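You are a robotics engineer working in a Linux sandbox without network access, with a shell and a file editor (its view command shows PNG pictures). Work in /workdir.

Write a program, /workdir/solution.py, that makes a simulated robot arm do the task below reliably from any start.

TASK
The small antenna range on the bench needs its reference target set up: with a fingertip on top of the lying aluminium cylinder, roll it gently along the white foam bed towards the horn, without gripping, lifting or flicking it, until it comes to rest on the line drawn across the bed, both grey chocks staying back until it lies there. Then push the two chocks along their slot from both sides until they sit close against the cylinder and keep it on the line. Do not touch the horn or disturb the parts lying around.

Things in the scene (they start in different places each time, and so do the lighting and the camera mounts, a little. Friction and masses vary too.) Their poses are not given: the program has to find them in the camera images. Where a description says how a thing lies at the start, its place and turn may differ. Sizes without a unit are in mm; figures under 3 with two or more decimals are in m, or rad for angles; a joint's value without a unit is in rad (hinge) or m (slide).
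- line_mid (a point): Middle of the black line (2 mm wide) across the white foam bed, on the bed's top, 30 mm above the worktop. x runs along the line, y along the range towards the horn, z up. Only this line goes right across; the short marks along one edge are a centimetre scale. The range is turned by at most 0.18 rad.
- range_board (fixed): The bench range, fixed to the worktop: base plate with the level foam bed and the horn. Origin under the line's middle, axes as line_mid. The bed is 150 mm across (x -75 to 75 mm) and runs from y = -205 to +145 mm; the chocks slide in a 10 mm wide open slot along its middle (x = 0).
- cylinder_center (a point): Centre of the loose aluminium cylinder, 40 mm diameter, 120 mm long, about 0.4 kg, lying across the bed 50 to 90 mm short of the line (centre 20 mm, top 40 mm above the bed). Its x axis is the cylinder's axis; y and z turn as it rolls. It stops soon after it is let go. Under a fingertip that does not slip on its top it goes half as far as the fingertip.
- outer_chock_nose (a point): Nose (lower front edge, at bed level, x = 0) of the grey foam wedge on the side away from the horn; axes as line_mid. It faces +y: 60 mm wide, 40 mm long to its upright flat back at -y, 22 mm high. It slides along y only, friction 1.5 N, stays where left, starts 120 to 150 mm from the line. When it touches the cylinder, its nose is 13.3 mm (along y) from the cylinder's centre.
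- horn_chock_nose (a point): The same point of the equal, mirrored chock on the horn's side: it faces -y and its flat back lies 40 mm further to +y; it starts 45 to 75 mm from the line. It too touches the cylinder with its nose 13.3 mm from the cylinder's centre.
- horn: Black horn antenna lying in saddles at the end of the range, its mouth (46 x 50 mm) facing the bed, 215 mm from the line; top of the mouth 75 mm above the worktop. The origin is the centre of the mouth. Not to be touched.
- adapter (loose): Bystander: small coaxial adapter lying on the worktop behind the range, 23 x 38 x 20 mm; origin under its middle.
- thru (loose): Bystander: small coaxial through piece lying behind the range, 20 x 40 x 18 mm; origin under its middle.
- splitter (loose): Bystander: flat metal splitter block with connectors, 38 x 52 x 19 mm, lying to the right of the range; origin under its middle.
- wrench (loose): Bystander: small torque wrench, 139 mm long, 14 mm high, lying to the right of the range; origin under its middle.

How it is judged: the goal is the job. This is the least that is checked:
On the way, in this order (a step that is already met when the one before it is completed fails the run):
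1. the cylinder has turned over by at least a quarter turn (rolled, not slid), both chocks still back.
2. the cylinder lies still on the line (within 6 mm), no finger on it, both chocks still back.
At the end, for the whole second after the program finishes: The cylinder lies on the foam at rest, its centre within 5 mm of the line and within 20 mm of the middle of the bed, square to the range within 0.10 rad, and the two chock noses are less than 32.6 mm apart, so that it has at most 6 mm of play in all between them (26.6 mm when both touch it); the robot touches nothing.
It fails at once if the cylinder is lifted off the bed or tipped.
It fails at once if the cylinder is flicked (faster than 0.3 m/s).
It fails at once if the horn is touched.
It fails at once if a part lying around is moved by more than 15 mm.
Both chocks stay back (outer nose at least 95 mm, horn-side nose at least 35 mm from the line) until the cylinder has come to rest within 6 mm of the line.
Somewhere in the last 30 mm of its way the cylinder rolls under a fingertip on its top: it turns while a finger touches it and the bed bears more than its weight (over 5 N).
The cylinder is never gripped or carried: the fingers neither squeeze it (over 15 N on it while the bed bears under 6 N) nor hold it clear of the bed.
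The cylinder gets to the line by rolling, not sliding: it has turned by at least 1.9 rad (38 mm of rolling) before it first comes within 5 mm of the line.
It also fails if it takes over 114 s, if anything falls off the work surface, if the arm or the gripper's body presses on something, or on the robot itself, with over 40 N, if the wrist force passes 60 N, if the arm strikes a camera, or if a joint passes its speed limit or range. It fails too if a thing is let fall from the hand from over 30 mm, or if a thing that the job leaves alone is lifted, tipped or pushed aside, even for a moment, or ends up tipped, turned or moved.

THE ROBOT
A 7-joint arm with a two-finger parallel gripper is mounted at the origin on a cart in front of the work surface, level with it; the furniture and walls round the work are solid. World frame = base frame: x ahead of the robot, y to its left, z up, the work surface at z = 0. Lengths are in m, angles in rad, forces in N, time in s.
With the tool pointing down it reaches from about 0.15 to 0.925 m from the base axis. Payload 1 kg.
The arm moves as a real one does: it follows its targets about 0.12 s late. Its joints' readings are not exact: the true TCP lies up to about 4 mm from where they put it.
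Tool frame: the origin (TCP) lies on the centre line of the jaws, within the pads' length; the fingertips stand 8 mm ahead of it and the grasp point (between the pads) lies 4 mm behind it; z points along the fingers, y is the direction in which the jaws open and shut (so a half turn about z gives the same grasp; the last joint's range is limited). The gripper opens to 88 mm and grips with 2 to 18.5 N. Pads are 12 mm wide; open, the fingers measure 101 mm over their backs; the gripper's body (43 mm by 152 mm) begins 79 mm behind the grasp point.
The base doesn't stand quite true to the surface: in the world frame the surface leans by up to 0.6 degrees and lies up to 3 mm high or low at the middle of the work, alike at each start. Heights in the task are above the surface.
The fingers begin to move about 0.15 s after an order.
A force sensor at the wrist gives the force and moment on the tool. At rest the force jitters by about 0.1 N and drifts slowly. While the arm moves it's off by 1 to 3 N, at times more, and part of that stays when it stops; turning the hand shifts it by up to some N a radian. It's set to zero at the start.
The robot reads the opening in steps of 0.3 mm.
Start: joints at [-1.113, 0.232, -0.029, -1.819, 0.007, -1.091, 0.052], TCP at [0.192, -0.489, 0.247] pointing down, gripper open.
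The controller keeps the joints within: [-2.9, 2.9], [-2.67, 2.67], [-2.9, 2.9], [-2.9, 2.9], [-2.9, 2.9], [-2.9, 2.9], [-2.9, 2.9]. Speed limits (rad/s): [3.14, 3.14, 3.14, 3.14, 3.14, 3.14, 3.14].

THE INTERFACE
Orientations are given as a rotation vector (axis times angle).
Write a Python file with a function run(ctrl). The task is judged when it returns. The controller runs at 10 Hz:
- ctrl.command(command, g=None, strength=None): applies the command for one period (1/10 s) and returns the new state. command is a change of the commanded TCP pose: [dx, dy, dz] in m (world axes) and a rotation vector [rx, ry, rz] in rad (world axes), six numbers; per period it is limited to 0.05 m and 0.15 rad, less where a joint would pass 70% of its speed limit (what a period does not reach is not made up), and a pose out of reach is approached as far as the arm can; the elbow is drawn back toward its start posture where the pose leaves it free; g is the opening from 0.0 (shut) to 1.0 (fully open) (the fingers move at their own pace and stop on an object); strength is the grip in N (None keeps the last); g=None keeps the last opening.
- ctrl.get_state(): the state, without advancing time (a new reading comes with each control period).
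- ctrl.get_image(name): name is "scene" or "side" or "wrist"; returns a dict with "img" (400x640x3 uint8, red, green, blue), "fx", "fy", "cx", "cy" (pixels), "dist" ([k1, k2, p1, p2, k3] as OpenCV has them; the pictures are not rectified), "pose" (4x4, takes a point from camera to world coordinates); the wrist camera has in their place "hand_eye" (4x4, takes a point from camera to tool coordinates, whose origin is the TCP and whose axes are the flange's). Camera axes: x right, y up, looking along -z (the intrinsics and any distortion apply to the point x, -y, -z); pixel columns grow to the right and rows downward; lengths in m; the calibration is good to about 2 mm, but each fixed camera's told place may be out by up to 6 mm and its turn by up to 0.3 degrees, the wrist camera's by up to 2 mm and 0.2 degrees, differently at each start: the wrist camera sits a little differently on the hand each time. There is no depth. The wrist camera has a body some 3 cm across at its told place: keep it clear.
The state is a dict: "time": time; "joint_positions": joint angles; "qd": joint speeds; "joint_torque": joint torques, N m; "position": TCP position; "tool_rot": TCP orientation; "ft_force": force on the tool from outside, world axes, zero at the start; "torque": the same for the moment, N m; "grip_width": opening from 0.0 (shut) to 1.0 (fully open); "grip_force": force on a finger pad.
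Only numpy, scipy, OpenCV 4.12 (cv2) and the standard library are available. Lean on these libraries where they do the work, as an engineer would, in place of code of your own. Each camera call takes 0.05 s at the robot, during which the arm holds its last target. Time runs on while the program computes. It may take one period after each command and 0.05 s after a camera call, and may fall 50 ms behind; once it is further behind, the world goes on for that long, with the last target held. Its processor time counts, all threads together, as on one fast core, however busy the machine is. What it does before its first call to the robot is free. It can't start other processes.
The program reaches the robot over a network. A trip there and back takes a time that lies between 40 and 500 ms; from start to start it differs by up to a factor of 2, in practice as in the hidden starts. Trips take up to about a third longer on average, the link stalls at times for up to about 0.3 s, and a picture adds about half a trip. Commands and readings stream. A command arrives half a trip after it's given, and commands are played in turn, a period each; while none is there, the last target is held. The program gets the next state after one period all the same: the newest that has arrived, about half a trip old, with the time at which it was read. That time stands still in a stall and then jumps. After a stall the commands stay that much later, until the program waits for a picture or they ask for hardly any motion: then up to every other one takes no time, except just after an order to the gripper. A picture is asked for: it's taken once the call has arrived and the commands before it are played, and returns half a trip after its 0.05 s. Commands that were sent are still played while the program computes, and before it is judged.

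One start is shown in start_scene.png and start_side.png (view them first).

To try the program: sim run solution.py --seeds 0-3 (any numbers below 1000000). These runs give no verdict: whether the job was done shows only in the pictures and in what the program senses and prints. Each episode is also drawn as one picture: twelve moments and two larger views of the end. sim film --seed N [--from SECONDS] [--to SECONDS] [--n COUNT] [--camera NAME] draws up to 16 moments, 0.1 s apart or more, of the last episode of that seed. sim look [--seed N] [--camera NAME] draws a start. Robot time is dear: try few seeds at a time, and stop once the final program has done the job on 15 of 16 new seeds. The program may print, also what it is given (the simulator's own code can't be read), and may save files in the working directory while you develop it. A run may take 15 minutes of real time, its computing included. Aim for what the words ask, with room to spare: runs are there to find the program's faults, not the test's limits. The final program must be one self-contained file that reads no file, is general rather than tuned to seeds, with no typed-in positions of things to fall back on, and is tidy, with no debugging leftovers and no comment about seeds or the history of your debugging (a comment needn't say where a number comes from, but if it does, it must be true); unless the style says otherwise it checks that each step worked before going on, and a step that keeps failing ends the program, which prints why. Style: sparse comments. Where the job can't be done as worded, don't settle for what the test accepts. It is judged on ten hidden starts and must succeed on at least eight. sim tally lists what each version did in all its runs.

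View /workdir/start_scene.png

View /workdir/start_side.png

```bash
cd /workdir; ls -la; sim --help; sim run --help; sim look --help; sim film --help; nproc; python3 -V
```

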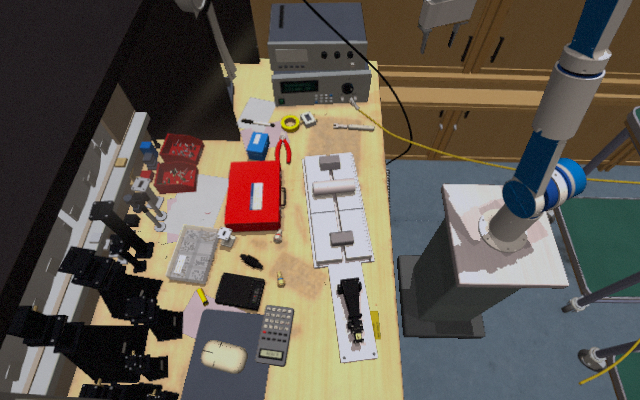

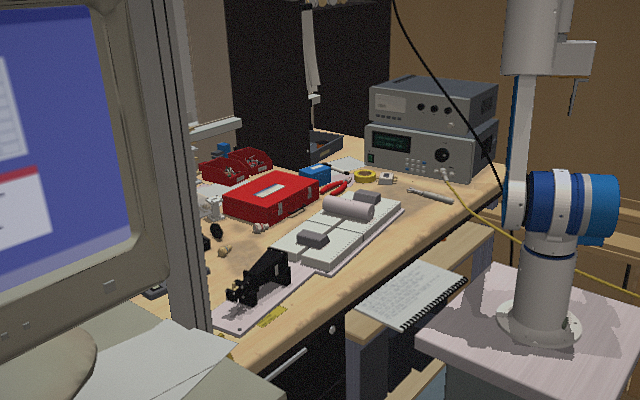

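```text
total 908
drwxr-xr-x  3 agent agent   4096 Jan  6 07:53 .
drwxr-xr-x 23 root  root    4096 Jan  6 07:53 ..
drwxr-xr-x  2 agent agent   4096 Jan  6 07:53 pics
-rw-r--r--  1 agent agent 442253 Jan  1  1970 start_scene.png
-rw-r--r--  1 agent agent 472889 Jan  1  1970 start_side.png
usage: sim [-h] {run,look,film,tally} ...

positional arguments:
  {run,look,film,tally}

options:
  -h, --help            show this help message and exit
usage: sim run [-h] [--seeds SEEDS] [--film] program

positional arguments:
  program

options:
  -h, --help     show this help message and exit
  --seeds SEEDS
  --film
usage: sim look [-h] [--seed SEED] [--camera CAMERA]

options:
  -h, --help       show this help message and exit
  --seed SEED
  --camera CAMERA
usage: sim film [-h] [--seed SEED] [--from START] [--to STOP] [--n N]
                [--camera CAMERA]

options:
  -h, --help       show this help message and exit
  --seed SEED
  --from START
  --to STOP
  --n N
  --camera CAMERA
4
Python 3.13.15
```

```bash
cd /workdir; mkdir -p data; cat > probe.py <<'E'
import numpy as np, pickle, time
def run(ctrl):
    s=ctrl.get_state(); print(s)
    d={n:ctrl.get_image(n) for n in ('scene','side','wrist')}
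    for n in d: print(n,{k:v for k,v in d[n].items() if k!='img'})
    d['s']=s
    pickle.dump(d,open('data/p%d.pkl'%(time.time()*1000),'wb'))
E
sim run probe.py --seeds 0; ls data pics; sim look --seed 1; sim look --seed 2 --camera wrist
```

```text
seed 0: ran (2.21 s)
  peaks (forces smoothed over 0.04 s; joint_speed as a share of its limit): {'wrist_N': 0.01, 'joint_speed': 0.0}
  printed:
    {'time': 0.0, 'joint_positions': array([-1.11250622,  0.23150607, -0.02862493, -1.82031378,  0.00759233,
           -1.09102583,  0.05210978]), 'qd': array([-0.0013453 , -0.00085002, -0.00131243,  0.0005071 ,  0.0006722 ,
            0.00188464, -0.00010772]), 'joint_torque': array([ -0.01717587, -13.10186217,  -0.33916641,   5.83471041,
            -0.22409755,   0.02664033,   0.02764606]), 'position': array([ 0.19206834, -0.4880656 ,  0.24612411]), 'tool_rot': array([-2.59581010e+00,  1.76825875e+00,  1.41007417e-03]), 'ft_force': array([0., 0., 0.]), 'torque': array([-0.00330733, -0.0021393 , -0.00497474]), 'grip_force': 0.0, 'grip_width': 1.0014185201997277}
    scene {'fx': 360.8308375311361, 'fy': 360.8308375311361, 'cx': 323.68427104912485, 'cy': 199.7466869975499, 'dist': array([-0.03100008,  0.        ,  0.        ,  0.        ,  0.        ]), 'pose': array([[-9.99906929e-01, -1.36410251e-02, -2.36683211e-04,
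             5.10113057e-01],
           [ 1.16187411e-02, -8.60507450e-01,  5.09305344e-01,
             4.41965697e-01],
           [-7.15111468e-03,  5.09255193e-01,  8.60585853e-01,
             9.22100185e-01],
           [ 0.00000000e+00,  0.00000000e+00,  0.00000000e+00,
             1.00000000e+00]])}
    side {'fx': 565.3016084109231, 'fy': 565.3016084109231, 'cx': 324.6172106601079, 'cy': 201.72115616827728, 'dist': array([0.06899966, 0.        , 0.        , 0.        , 0.        ]), 'pose': array([[-0.77963863,  0.23775868, -0.57933964, -0.24942974],
           [-0.62607052, -0.31678367,  0.71251934,  0.88209401],
           [-0.01411768,  0.91821507,  0.39583049,  0.58655167],
           [ 0.        ,  0.        ,  0.        ,  1.        ]])}
    wrist {'fx': 380.2292282960193, 'fy': 380.2292282960193, 'cx': 324.8351041696542, 'cy': 201.4800820285103, 'dist': array([-0.09130989,  0.        ,  0.        ,  0.        ,  0.        ]), 'hand_eye': array([[ 1.13971826e-03,  9.63345007e-01,  2.68263113e-01,
             7.10229209e-02],
           [ 9.99999269e-01, -1.20601631e-03,  8.23533395e-05,
            -1.02498428e-02],
           [ 4.02864367e-04,  2.68262823e-01, -9.63345678e-01,
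            -1.39287569e-01],
           [ 0.00000000e+00,  0.00000000e+00,  0.00000000e+00,
             1.00000000e+00]])}
1 run
data:
p1799222081061.pkl

pics:
picture: /workdir/pics/look_1.png
picture: /workdir/pics/look_2.png
```

View /workdir/pics/look_1.png

View /workdir/pics/look_2.png

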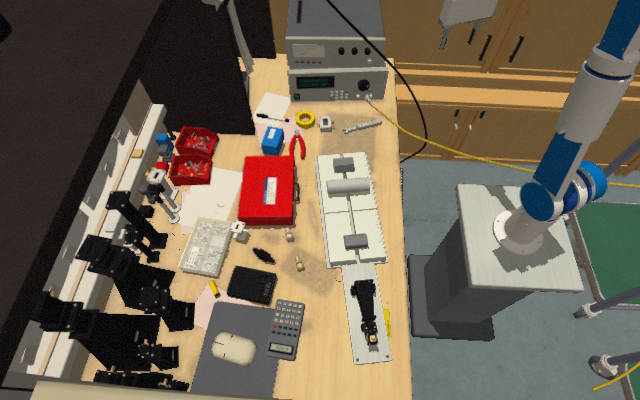

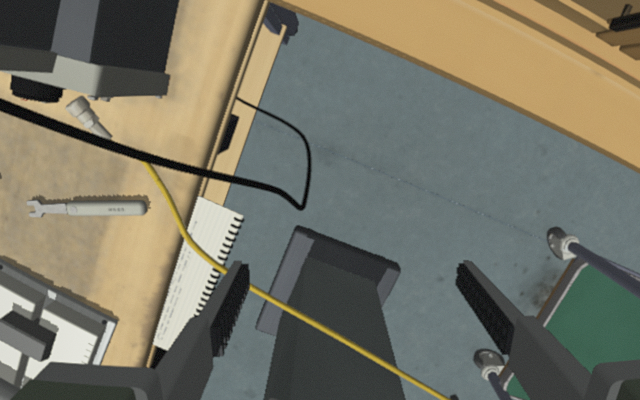

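```bash
cd /workdir; sim run probe.py --seeds 1-5 >/dev/null; cat > tools.py <<'E'
import numpy as np, cv2, pickle, glob
def proj(c,P,pose=None):
    T=np.linalg.inv(c['pose'] if pose is None else pose)
    q=P@T[:3,:3].T+T[:3,3]
    x=q[...,0]/-q[...,2]; y=q[...,1]/q[...,2]
    k=1+c['dist'][0]*(x*x+y*y)
    return np.stack([c['fx']*x*k+c['cx'],c['fy']*y*k+c['cy']],-1)
def ortho(c,z,x0,x1,y0,y1,res,pose=None):
    Y,X=np.meshgrid(np.arange(y0,y1,res),np.arange(x0,x1,res))
    uv=proj(c,np.stack([X,Y,X*0+z],-1),pose).astype(np.float32)
    return cv2.remap(c['img'],uv,None,cv2.INTER_CUBIC)
E
python3 -c "
from tools import *
o=[]
for f in sorted(glob.glob('data/p*.pkl')):
    d=pickle.load(open(f,'rb')); o.append(ortho(d['scene'],.03,.25,.65,-.45,.45,.001)); print(d['scene']['pose'][:3,3],d['s']['position'])
cv2.imwrite('pics/o.png',np.vstack([np.hstack(o[i:i+2]) for i in (0,2,4)])[...,::-1])
"
```

View /workdir/pics/o.png

```text
[0.51011306 0.4419657  0.92210018] [ 0.19206834 -0.4880656   0.24612411]
[0.52629185 0.46034513 0.92475994] [ 0.19206808 -0.48806682  0.24611876]
[0.50547293 0.44164827 0.93070516] [ 0.19207444 -0.48806926  0.24612105]
[0.51503822 0.45331575 0.93496526] [ 0.19207058 -0.48806702  0.24612103]
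[0.52155949 0.46410211 0.94643631] [ 0.19207183 -0.48806957  0.24612256]
[0.51701952 0.46962287 0.92340337] [ 0.19206798 -0.48806085  0.24612013]
```

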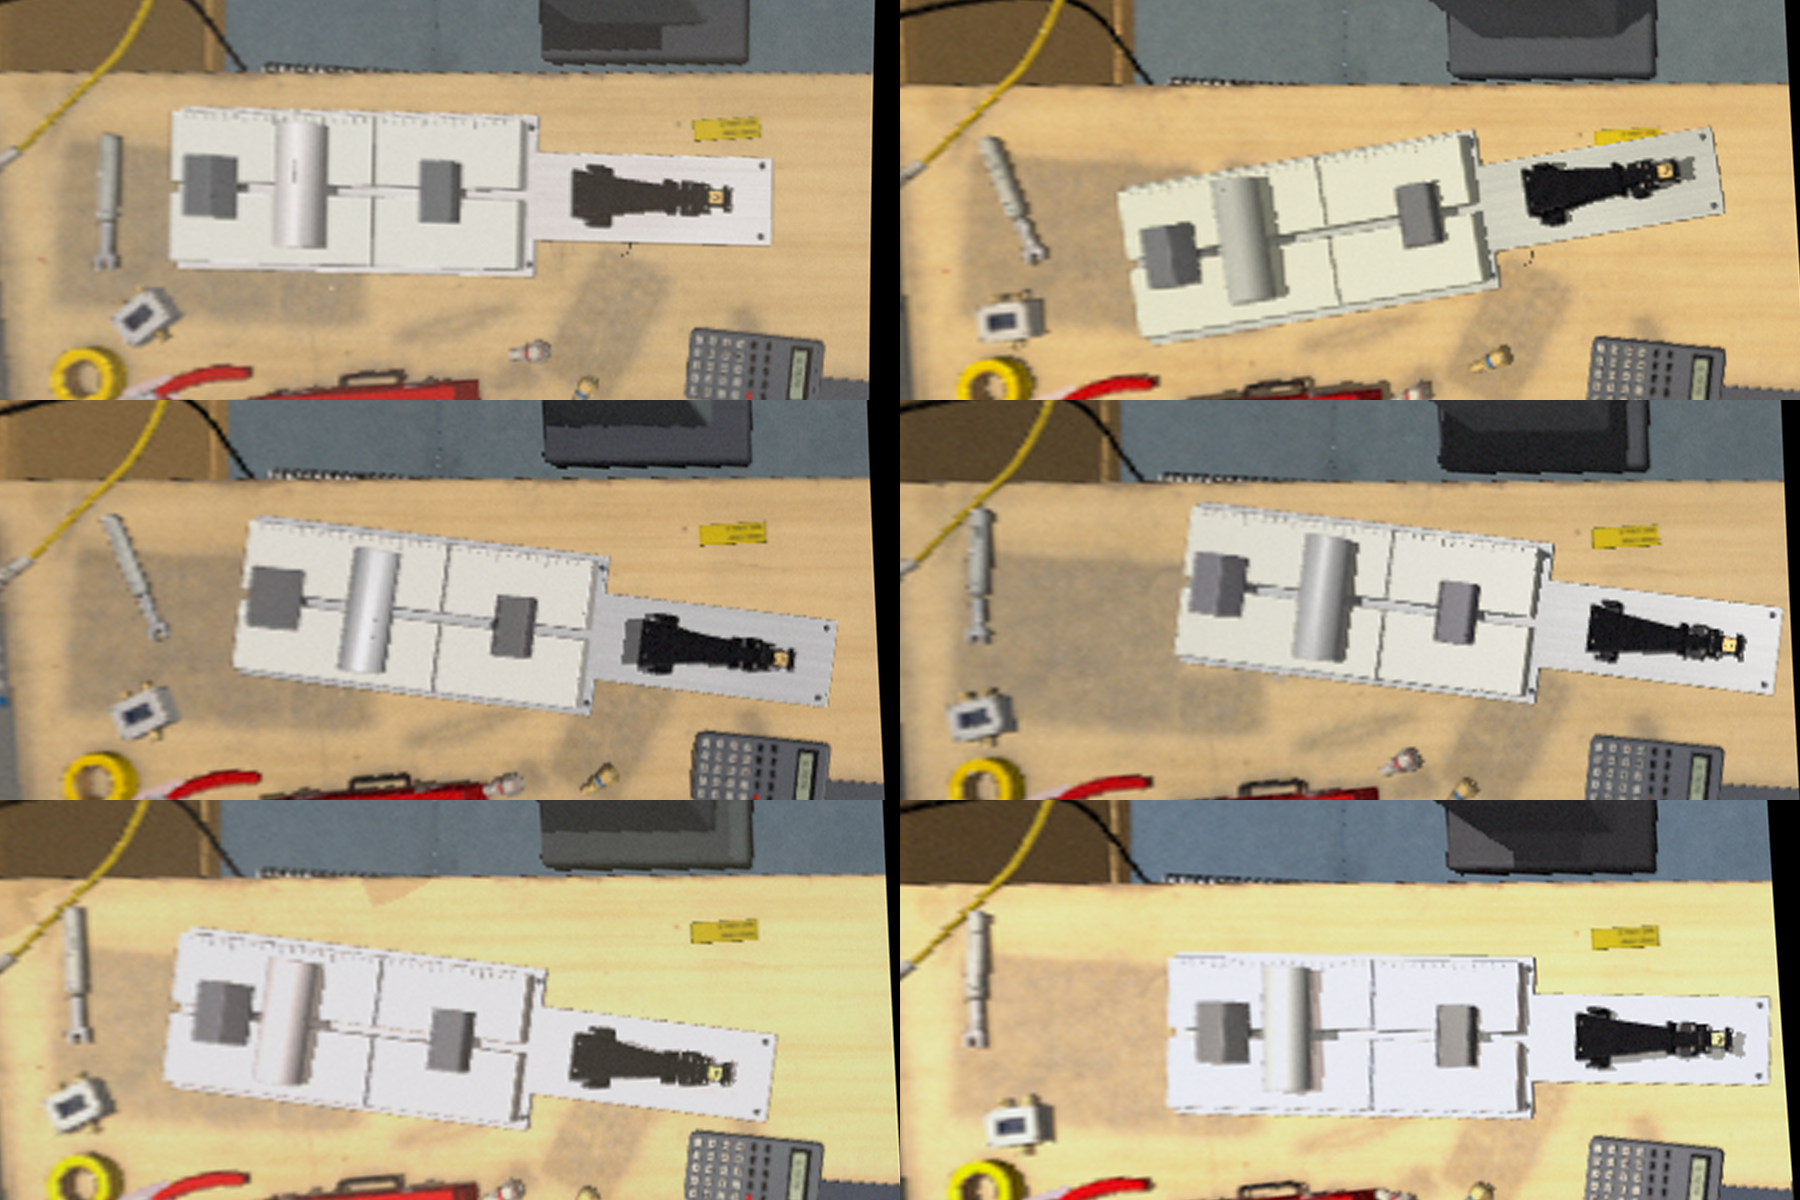

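```bash
cd /workdir; cat > coarse.py <<'E'
from tools import *
import time
def find_range(c):
    res=.003; x0,y0=.1,-.65
    top=ortho(c,.025,x0,.95,y0,.65,res).astype(np.float32)
    white=top.min(2)
    best=(-1,)
    ys,xs=np.meshgrid(np.arange(-.27,.45,res),np.arange(-.15,.15,res))
    for yaw in np.arange(-.24,.241,.02):
        u=xs*np.cos(yaw)+ys*np.sin(yaw); v=-xs*np.sin(yaw)+ys*np.cos(yaw)
        bed=(abs(u)<.078)&(v>-.205)&(v<.155)
        tongue=(abs(u)<.043)&(v>.15)&(v<.39)
        horn=(abs(u)<.02)&(v>.2)&(v<.33)
        t=(bed|tongue).astype(np.float32)-2*horn
        m=((abs(u)<.1)&(v>-.23)&(v<.39)).astype(np.float32)
        t=(t-t[m>0].mean())*m
        r=cv2.matchTemplate(white,t.astype(np.float32),cv2.TM_CCORR)/np.abs(t).sum()
        _,s,_,(j,i)=cv2.minMaxLoc(r)
        if s>best[0]: best=(s,x0+i*res+.15,y0+j*res+.27,yaw)
    return best
if __name__=='__main__':
    for f in sorted(glob.glob('data/p*.pkl')):
        d=pickle.load(open(f,'rb')); t=time.time();print(np.round(find_range(d['scene']),3),time.time()-t)
    d=pickle.load(open(sorted(glob.glob('data/p*.pkl'))[0],'rb'))
    def ray(c,u,v):
        p=cv2.undistortPoints(np.array([[[u,v]]],float),np.array([[c['fx'],0,c['cx']],[0,c['fy'],c['cy']],[0,0,1]]),c['dist'])[0,0]
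        return c['pose'][:3,3],c['pose'][:3,:3]@[p[0],-p[1],-1]
    side=np.array([(393,0),(402,25),(420,55),(445,90),(470,125),(490,165),(500,200)],float)
    S=np.concatenate([np.linspace(a,b,30) for a,b in zip(side,side[1:])])
    for uv in [(305,0),(335,30),(365,60),(390,90),(405,115),(412,140)]:
        o,r=ray(d['scene'],*uv); P=o+np.linspace(.3,1.6,600)[:,None]*r
        e=np.linalg.norm(proj(d['side'],P)[:,None]-S,axis=2).min(1); print(P[e.argmin()].round(3),e.min())
E
python3 coarse.py
```

```text
[ 3.7513e+01  4.4200e-01 -7.7000e-02 -2.0000e-02] 0.06975483894348145
[ 3.243e+01  4.810e-01 -2.300e-02  1.600e-01] 0.05735278129577637
[ 3.9228e+01  4.6600e-01 -1.1000e-02 -1.2000e-01] 0.05213737487792969
[ 3.9068e+01  4.5400e-01  3.7000e-02 -1.2000e-01] 0.0498194694519043
[33.92   0.481 -0.077 -0.12 ] 0.048040151596069336
[38.536  0.403  0.202  0.06 ] 0.05270791053771973
[ 0.55 -0.44  0.41] 0.1703209344167719
[ 0.475 -0.41   0.346] 0.13878792561985454
[ 0.383 -0.448  0.222] 0.08099929110721892
[ 0.295 -0.439  0.114] 0.24279080408375647
[ 0.239 -0.399  0.042] 0.21936025553589042
[ 0.226 -0.304  0.029] 18.56128094511086
```

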